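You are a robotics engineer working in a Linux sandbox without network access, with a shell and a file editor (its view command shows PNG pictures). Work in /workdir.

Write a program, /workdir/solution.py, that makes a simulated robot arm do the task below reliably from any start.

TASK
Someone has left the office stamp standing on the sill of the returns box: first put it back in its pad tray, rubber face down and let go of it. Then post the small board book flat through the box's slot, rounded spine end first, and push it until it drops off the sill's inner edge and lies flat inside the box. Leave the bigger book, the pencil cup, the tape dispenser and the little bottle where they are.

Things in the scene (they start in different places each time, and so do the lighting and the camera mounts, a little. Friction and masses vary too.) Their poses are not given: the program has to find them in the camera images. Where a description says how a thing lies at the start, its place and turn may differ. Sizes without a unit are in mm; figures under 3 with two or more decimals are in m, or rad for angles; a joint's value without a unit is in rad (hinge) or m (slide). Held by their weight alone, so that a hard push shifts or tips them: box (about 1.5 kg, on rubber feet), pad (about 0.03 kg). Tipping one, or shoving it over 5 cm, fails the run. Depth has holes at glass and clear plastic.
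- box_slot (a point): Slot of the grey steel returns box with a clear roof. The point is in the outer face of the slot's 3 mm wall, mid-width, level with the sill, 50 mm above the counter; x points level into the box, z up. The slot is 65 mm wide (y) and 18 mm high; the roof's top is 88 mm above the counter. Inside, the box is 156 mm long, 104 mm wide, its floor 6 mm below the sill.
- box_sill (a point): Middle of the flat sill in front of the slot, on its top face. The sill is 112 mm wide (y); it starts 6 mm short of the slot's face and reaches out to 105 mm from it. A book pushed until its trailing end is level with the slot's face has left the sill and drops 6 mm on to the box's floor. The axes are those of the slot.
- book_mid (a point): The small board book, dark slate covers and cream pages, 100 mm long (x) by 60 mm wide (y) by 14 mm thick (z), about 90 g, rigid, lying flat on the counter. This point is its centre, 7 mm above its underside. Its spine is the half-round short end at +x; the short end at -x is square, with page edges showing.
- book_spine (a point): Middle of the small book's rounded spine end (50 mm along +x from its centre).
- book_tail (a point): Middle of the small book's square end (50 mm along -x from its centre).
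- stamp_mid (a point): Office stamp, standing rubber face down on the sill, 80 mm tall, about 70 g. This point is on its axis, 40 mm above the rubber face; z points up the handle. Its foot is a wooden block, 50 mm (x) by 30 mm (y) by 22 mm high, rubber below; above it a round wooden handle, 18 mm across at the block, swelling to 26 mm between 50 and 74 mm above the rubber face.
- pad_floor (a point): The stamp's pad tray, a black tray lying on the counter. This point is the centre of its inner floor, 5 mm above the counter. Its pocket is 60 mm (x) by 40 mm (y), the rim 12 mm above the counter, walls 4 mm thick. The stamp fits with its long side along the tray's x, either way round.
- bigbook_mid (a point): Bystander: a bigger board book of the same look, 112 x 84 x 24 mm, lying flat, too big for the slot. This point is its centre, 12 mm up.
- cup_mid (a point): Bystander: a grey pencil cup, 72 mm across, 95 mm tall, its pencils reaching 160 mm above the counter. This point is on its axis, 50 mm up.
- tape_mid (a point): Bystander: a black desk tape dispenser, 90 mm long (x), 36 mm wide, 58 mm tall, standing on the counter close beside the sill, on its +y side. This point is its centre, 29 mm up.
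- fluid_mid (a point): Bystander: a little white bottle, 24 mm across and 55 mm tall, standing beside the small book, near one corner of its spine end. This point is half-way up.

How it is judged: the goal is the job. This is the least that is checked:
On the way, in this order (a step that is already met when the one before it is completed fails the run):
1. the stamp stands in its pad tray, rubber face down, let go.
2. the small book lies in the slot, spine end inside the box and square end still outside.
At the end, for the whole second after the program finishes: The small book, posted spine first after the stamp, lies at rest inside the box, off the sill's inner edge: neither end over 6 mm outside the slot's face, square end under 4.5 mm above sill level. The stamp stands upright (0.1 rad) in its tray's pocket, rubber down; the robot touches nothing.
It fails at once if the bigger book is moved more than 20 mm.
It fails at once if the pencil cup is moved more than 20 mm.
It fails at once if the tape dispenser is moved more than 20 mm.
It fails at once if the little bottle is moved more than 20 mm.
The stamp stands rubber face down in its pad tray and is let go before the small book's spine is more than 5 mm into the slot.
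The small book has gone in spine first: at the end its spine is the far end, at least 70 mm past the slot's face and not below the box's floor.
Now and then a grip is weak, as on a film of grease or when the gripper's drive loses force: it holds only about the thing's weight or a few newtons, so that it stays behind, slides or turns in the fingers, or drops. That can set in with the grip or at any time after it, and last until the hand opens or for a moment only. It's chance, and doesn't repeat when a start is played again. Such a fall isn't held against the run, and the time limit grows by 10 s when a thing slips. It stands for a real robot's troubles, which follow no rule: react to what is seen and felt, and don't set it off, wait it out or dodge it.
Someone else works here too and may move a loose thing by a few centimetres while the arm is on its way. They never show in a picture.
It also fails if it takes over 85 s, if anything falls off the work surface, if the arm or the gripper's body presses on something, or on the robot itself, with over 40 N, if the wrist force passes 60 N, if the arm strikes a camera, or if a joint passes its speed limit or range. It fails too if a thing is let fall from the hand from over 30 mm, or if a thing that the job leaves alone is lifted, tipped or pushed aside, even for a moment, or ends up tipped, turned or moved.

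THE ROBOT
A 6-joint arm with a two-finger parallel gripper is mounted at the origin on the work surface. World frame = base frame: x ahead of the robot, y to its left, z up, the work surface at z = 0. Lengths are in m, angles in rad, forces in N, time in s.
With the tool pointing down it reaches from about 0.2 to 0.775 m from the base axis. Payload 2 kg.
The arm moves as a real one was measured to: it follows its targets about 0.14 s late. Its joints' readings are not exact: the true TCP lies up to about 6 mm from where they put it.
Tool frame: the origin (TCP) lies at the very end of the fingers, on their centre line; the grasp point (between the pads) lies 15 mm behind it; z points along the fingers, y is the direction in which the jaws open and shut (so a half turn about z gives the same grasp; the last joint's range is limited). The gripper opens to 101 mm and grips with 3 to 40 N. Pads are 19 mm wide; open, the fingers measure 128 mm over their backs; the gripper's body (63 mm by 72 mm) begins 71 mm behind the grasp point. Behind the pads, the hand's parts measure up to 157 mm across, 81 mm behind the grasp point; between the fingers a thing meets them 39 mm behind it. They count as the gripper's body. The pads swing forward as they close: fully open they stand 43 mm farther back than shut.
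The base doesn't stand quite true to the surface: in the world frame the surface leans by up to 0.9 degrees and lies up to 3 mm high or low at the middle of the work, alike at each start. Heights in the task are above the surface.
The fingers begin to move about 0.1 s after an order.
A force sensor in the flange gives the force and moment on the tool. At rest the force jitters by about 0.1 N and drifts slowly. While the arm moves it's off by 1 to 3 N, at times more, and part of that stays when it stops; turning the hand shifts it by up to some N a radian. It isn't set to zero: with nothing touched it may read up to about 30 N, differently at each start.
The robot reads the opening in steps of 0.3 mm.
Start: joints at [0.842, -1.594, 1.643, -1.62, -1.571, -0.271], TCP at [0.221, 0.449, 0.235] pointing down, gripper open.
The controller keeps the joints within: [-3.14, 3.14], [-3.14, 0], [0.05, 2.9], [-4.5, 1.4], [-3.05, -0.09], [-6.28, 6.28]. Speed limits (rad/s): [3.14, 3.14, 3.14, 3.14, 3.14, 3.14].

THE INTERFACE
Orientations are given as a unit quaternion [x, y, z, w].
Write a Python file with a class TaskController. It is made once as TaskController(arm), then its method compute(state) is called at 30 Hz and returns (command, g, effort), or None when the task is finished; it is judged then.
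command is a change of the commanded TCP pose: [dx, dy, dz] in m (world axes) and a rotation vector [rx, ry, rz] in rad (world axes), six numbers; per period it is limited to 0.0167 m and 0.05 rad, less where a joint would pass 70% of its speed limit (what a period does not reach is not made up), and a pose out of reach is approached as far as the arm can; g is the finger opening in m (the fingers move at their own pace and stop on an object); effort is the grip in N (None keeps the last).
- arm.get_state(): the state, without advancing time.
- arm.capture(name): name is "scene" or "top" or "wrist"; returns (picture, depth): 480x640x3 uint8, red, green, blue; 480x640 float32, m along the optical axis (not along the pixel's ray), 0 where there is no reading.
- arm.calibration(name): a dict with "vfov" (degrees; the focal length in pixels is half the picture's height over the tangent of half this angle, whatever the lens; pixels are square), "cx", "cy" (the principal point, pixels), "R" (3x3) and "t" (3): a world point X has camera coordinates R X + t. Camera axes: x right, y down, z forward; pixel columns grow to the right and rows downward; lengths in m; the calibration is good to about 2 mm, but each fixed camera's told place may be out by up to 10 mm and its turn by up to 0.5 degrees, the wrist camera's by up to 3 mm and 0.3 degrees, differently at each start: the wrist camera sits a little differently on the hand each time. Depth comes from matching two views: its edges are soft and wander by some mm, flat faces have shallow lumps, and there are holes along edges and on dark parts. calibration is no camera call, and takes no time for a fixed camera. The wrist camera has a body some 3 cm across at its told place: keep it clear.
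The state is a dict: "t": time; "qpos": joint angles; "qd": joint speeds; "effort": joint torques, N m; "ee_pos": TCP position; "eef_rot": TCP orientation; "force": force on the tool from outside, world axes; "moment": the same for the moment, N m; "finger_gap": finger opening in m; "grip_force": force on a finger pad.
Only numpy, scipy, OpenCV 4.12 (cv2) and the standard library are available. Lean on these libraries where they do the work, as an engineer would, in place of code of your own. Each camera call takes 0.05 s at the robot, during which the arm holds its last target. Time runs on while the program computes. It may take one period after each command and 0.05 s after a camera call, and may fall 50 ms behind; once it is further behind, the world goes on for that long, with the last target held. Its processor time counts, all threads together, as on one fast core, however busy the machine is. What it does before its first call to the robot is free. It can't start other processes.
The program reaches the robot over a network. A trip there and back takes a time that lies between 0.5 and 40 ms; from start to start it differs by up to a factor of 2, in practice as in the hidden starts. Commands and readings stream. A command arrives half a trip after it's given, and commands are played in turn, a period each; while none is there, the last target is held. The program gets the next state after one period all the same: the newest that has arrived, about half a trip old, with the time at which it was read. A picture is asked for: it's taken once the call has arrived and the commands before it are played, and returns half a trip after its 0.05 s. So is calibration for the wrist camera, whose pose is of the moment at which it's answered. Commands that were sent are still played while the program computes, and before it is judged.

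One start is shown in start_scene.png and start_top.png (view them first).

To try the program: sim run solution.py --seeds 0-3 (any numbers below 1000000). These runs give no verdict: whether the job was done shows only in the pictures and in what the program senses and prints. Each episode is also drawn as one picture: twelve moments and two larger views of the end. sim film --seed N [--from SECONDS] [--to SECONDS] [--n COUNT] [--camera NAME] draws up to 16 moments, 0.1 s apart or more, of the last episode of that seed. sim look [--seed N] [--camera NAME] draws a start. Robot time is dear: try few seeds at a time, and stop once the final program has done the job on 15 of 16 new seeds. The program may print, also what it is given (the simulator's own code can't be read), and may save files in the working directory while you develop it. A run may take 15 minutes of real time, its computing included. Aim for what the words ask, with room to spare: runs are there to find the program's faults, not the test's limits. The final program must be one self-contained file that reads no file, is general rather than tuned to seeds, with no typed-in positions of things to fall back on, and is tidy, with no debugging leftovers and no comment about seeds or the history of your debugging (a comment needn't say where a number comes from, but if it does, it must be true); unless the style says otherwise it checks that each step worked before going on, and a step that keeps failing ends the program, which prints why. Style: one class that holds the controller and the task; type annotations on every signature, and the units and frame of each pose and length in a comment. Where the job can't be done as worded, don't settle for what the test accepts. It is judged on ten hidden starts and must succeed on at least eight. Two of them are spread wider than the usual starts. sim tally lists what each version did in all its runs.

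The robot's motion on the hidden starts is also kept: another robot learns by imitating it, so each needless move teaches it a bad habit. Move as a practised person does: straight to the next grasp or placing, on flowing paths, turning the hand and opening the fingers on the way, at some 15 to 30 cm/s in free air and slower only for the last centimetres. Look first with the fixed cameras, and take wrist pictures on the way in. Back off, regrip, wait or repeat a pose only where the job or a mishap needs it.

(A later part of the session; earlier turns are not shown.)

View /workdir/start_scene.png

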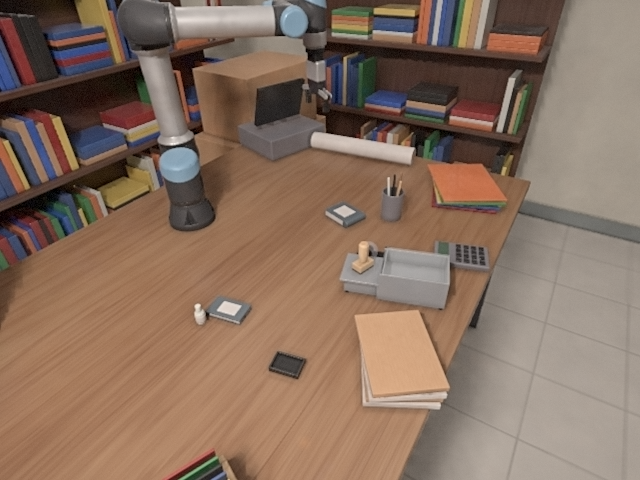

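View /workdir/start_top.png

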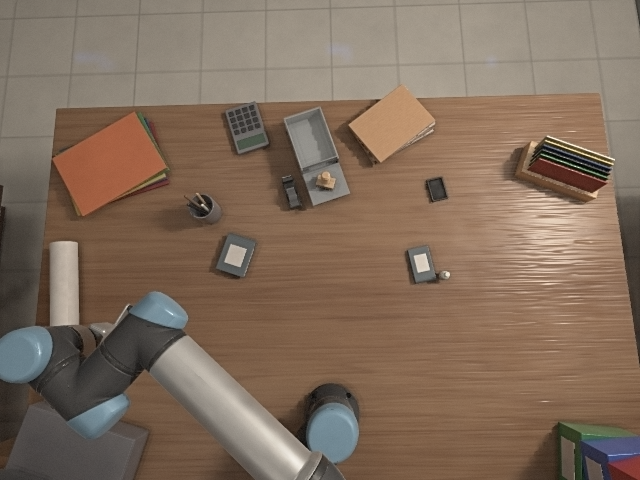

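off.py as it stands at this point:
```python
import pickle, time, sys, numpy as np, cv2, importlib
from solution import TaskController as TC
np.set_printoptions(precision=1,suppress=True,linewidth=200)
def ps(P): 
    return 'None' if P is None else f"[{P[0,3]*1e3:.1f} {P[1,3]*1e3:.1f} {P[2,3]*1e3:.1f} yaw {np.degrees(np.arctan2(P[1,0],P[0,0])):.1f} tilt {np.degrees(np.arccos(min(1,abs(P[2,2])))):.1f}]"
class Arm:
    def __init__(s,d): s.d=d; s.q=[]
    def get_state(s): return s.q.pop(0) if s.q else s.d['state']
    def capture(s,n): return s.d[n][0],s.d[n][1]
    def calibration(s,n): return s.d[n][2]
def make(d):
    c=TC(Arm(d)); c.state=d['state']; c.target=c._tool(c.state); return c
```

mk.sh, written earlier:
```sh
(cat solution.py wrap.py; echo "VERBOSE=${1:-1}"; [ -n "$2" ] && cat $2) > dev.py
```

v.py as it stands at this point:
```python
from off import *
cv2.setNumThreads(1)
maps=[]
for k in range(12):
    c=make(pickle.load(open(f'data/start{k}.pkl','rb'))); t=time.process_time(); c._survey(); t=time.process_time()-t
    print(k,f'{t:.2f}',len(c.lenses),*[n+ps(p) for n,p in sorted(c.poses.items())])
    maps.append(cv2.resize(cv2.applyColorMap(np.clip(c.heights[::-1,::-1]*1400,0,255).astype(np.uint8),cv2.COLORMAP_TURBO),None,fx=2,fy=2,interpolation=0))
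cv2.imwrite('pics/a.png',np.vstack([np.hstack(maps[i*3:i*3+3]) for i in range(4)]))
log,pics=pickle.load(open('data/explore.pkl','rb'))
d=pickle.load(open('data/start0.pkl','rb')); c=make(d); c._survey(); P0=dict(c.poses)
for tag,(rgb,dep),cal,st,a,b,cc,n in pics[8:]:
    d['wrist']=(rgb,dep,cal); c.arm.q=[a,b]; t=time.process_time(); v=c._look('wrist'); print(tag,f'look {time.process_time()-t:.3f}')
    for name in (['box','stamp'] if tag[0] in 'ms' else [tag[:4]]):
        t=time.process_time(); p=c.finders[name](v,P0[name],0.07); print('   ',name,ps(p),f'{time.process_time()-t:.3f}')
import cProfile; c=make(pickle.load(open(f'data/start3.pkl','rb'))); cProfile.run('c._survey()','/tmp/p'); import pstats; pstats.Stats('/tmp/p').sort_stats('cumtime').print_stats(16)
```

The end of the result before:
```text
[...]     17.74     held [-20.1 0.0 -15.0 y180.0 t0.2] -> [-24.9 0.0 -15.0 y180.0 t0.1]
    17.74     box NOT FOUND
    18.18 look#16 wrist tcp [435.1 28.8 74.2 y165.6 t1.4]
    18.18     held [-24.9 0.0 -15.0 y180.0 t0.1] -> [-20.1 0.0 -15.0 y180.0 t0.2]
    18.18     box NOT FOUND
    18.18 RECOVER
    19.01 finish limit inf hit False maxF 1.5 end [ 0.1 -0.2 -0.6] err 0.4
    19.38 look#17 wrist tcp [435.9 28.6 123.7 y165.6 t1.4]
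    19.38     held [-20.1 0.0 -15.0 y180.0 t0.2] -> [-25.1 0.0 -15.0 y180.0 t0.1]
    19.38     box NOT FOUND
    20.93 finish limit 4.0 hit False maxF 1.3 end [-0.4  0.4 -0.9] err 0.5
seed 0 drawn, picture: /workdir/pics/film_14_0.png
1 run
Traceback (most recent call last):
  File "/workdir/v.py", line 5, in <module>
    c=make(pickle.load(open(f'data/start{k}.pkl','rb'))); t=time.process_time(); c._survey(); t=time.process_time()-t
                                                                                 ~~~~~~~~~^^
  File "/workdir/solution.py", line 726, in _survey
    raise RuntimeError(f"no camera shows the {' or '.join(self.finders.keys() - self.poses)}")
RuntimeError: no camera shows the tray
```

```bash
cd /workdir; cat > shots.py <<'E'
import pickle,sys,numpy as np,cv2
d=pickle.load(open(f'data/{sys.argv[1]}.pkl','rb')); ims=[]
for i in map(int,sys.argv[2:]):
    im=d['shots'][i]['rgb'][...,::-1].copy(); cv2.putText(im,str(i),(5,25),0,0.8,(0,255,0),2); ims.append(im)
while len(ims)%3: ims.append(ims[0]*0)
cv2.imwrite('pics/a.png',np.vstack([np.hstack(ims[i:i+3]) for i in range(0,len(ims),3)]))
E
python3 shots.py r15995 2 3 4 5 6 7 8 9 10 11 12; grep -c '^$' solution.py; sed -n 100,125p solution.py
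```

View /workdir/pics/a.png

```text
127
        self.state = state
        self.forces.append(np.asarray(state["force"]))
        command = next(self.commands, None)
        return None if command is None else (command, self.opening, self.GRIP)

    # ------------------------------------------------------------------ the task

    def _job(self) -> Motion:
        """The whole job. A RuntimeError is a mishap: its step is tried again, up to a limit."""
        self.target = self._tool(self.state)
        try:
            self._survey()
            yield from self._persist("stamp", self._return_stamp)
            yield from self._persist("book", self._post_book)
            print("Done: the stamp is in its tray and the book is in the box.")
        except RuntimeError as failure:
            print(f"Giving up: {failure}.")

    def _persist(self, name: str, step: Callable[[], Motion]) -> Motion:
        """Do the step for the named thing, recovering from mishaps."""
        for tries in range(1, self.TRIES + 1):
            try:
                yield from step()
                return
            except RuntimeError as mishap:
                if tries == self.TRIES:
```

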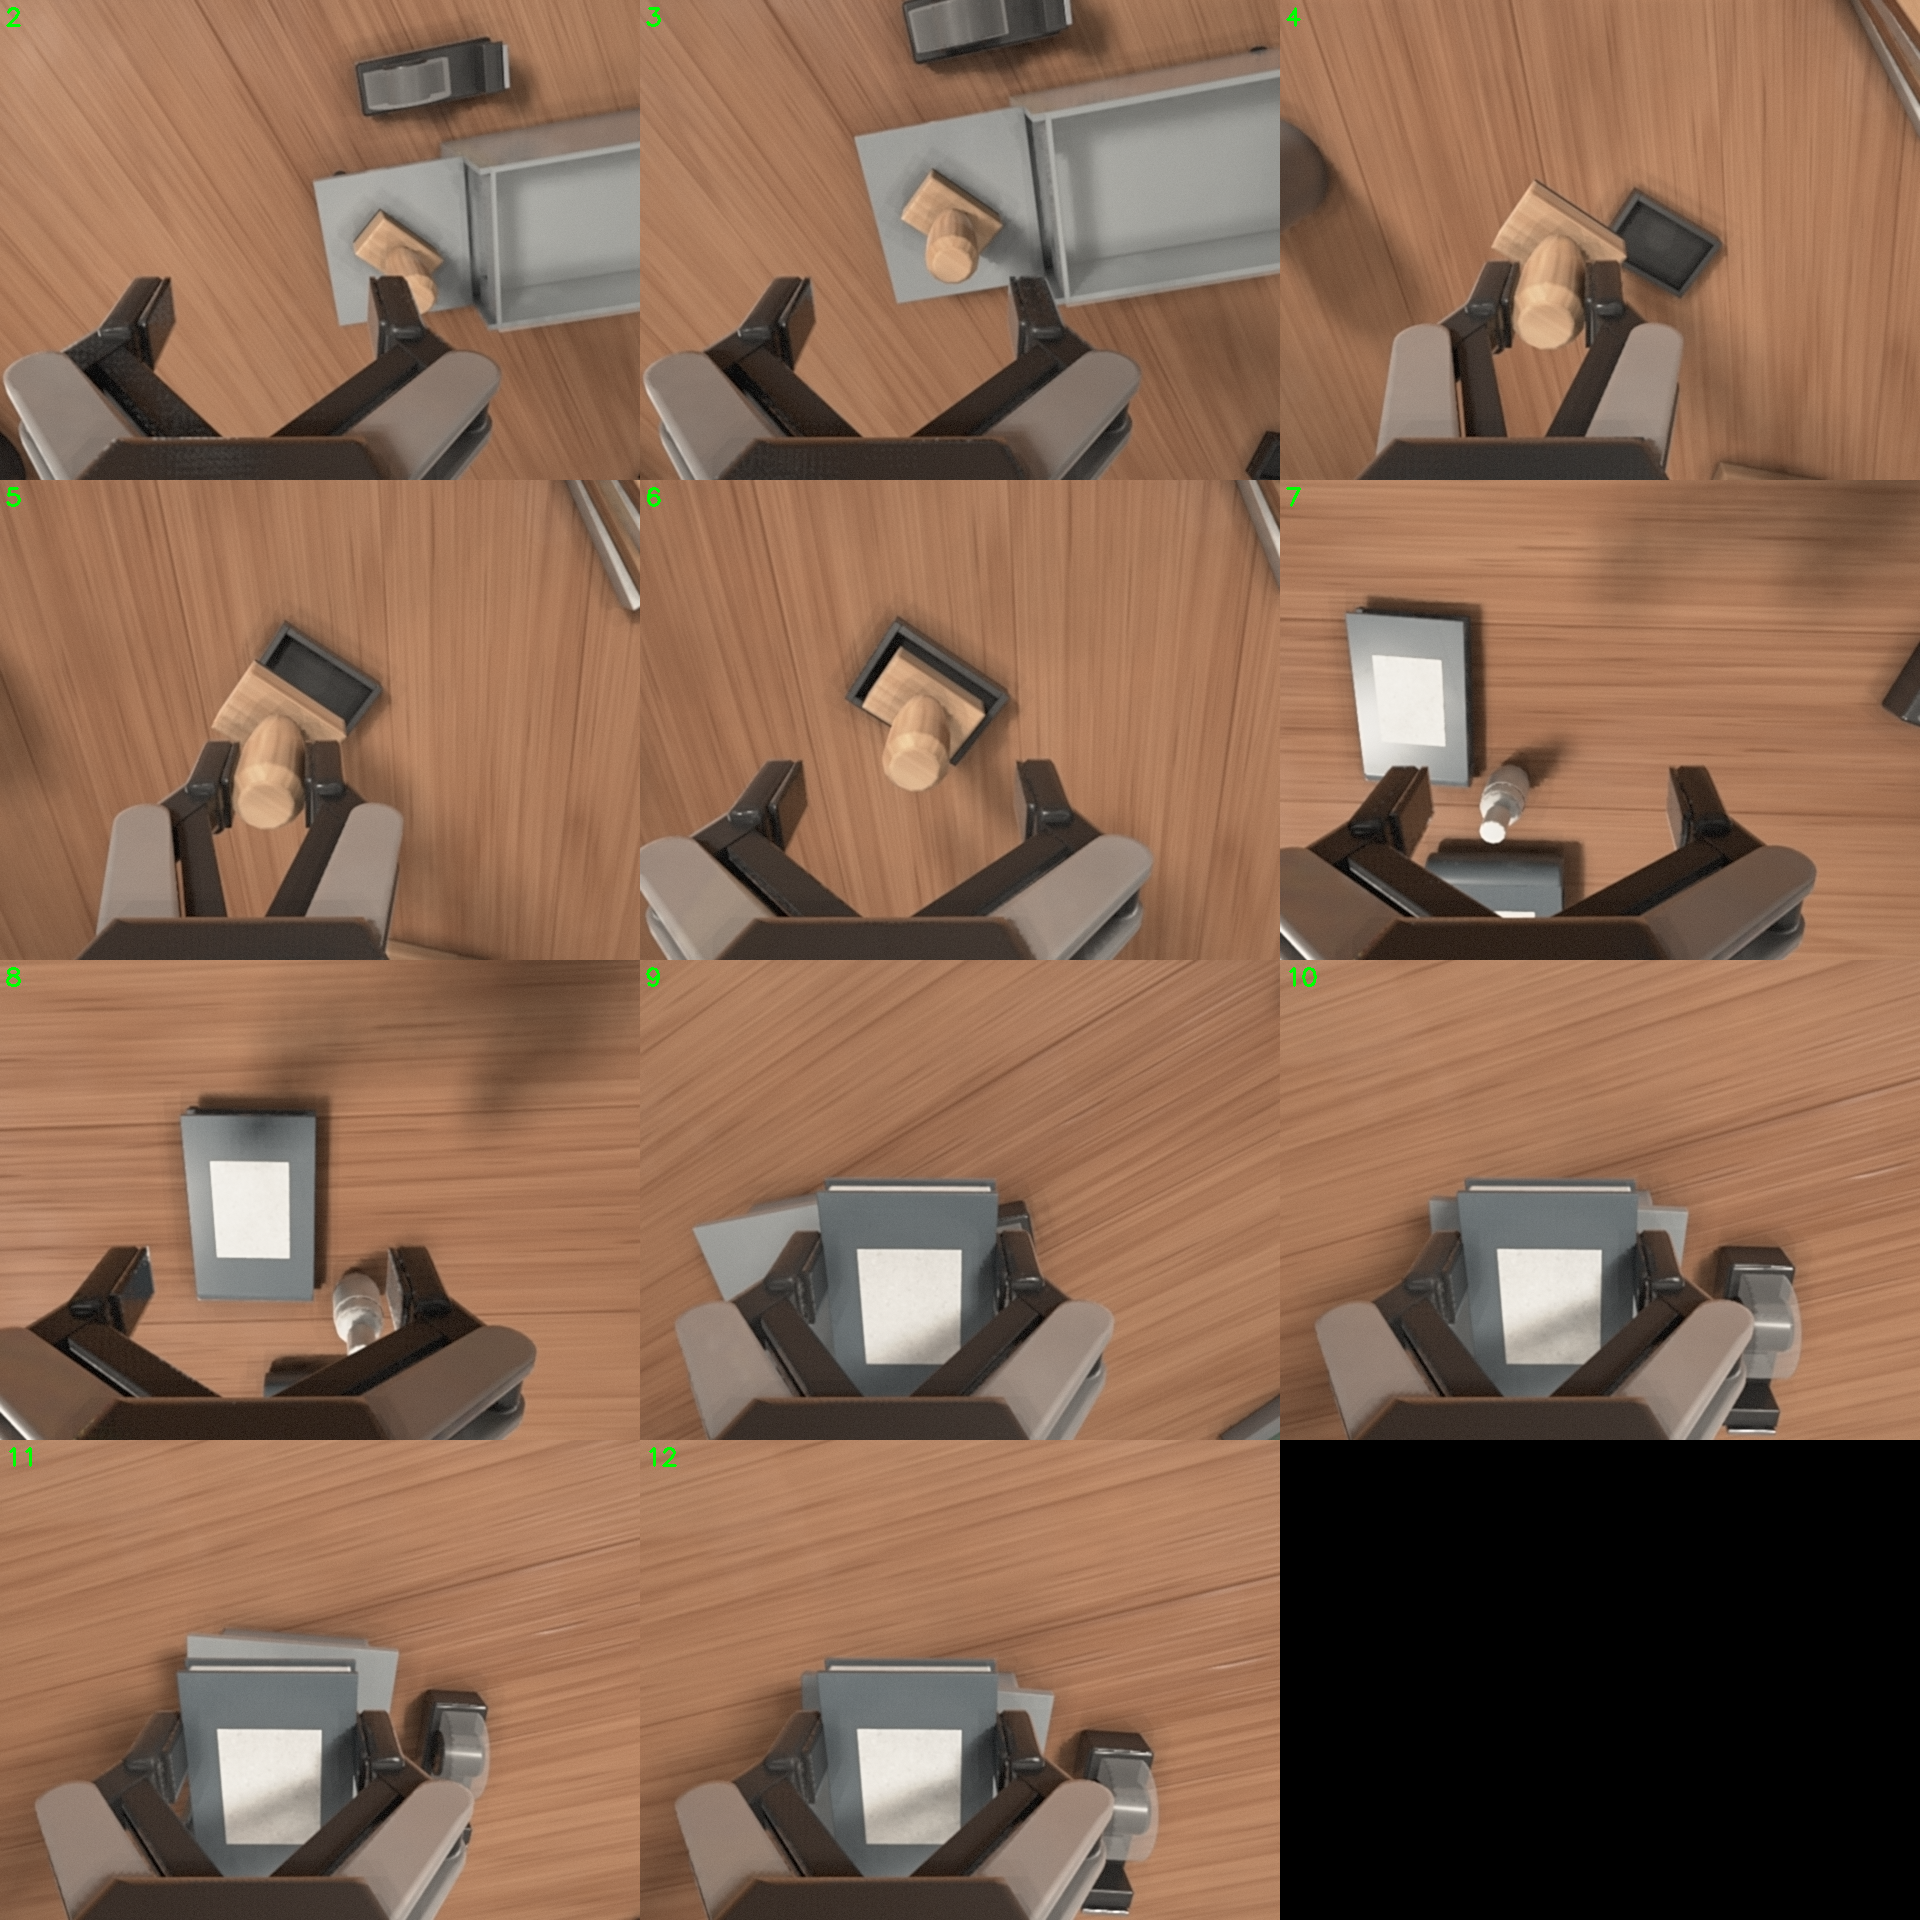

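```bash
cd /workdir; cat > touch.py <<'E'

class TaskController(TaskController):
    def _job(s):
        s.target=s._tool(s.state); s._survey()
        for gap,lean in ((0.06,0.0),(0.06,0.3),(0.016,0.17)):
            s.opening=gap
            s._plan(s._pose((0.33,0.08,0.03),(0,-lean,0))@s._downward(0.0)); yield from s._finish()
            for _ in range(8): yield np.zeros(6)
            v=s._look('wrist'); base=s._seat(v,s._pose((0.33,0.08,0)),0)
            at=lambda h: base@s._pose((0,0,h),(0,-lean,0))@s._downward(0)@s._pose((0,0,s._retraction(gap)))
            s._plan(at(0.008)); yield from s._finish()
            for _ in range(6): yield np.zeros(6)
            f0=np.mean(s.forces,0); h=0.008; out=[]
            while h>-0.008:
                h-=0.0002; yield s._command(at(h))
                real=(np.linalg.inv(base)@s._tool(s.state)@s._pose((0,0,-s._retraction(gap))))[2,3]
                f=(s.forces[-1]-f0)[2]; out.append(f'{real*1e3:.2f}/{h*1e3:.1f}:{f:.1f}')
                if f>5: break
            for _ in range(5):
                yield s._command(at(h+0.003)); out.append(f'{(s.forces[-1]-f0)[2]:.1f}')
            print(gap,lean,out[-14:])
E
sh mk.sh 0 touch.py; sim run dev.py --seeds 4
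cat > v2.py <<'E'
from off import *
for k in (2,6,11):
    c=make(pickle.load(open(f'data/start{k}.pkl','rb'))); v=c._look('top')
    g=c._seat(v,c._pose((0.45,0,0)),0.012); e=c._face(0.010,0.005,0.65)(*c._sample(v,g,c._grid((-.3,.4),(-.5,.5),0.002)))
    cv2.imwrite(f'/tmp/e{k}.png',((e.T[::-1,::-1]+1)*127).astype(np.uint8))
cv2.imwrite('pics/a.png',np.hstack([cv2.imread(f'/tmp/e{k}.png') for k in (2,6,11)]))
E
python3 v2.py
```

View /workdir/pics/a.png

```text
seed 4: ran (13.46 s, 0.11 s of it while the program computed)
  peaks (forces smoothed over 0.04 s; joint_speed as a share of its limit): {'wrist_N': 22.0, 'joint_speed': 0.34}
  printed:
    0.06 0.0 ['0.93/0.0:0.2', '0.72/-0.2:0.3', '0.53/-0.4:0.0', '0.33/-0.6:-0.3', '0.13/-0.8:-0.4', '-0.07/-1.0:-0.4', '-0.28/-1.2:-0.1', '-0.47/-1.4:-0.3', '-0.63/-1.6:10.3', '19.1', '26.4', '3.4', '-0.3', '-0.1']
    0.06 0.3 ['3.52/2.6:-0.1', '3.33/2.4:-0.3', '3.13/2.2:0.0', '2.93/2.0:-0.0', '2.73/1.8:0.2', '2.52/1.6:-0.5', '2.33/1.4:0.4', '2.18/1.2:2.1', '2.03/1.0:6.3', '12.8', '18.7', '7.7', '-0.4', '-0.2']
    0.016 0.17 ['2.33/1.4:-0.7', '2.12/1.2:-0.2', '1.93/1.0:-0.2', '1.73/0.8:0.1', '1.53/0.6:-0.2', '1.33/0.4:-0.1', '1.13/0.2:-0.1', '0.95/0.0:2.5', '0.81/-0.2:7.9', '15.4', '22.4', '8.2', '-0.3', '0.2']
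    log r95568
seed 4 drawn, picture: /workdir/pics/film_15_4.png
1 run
```

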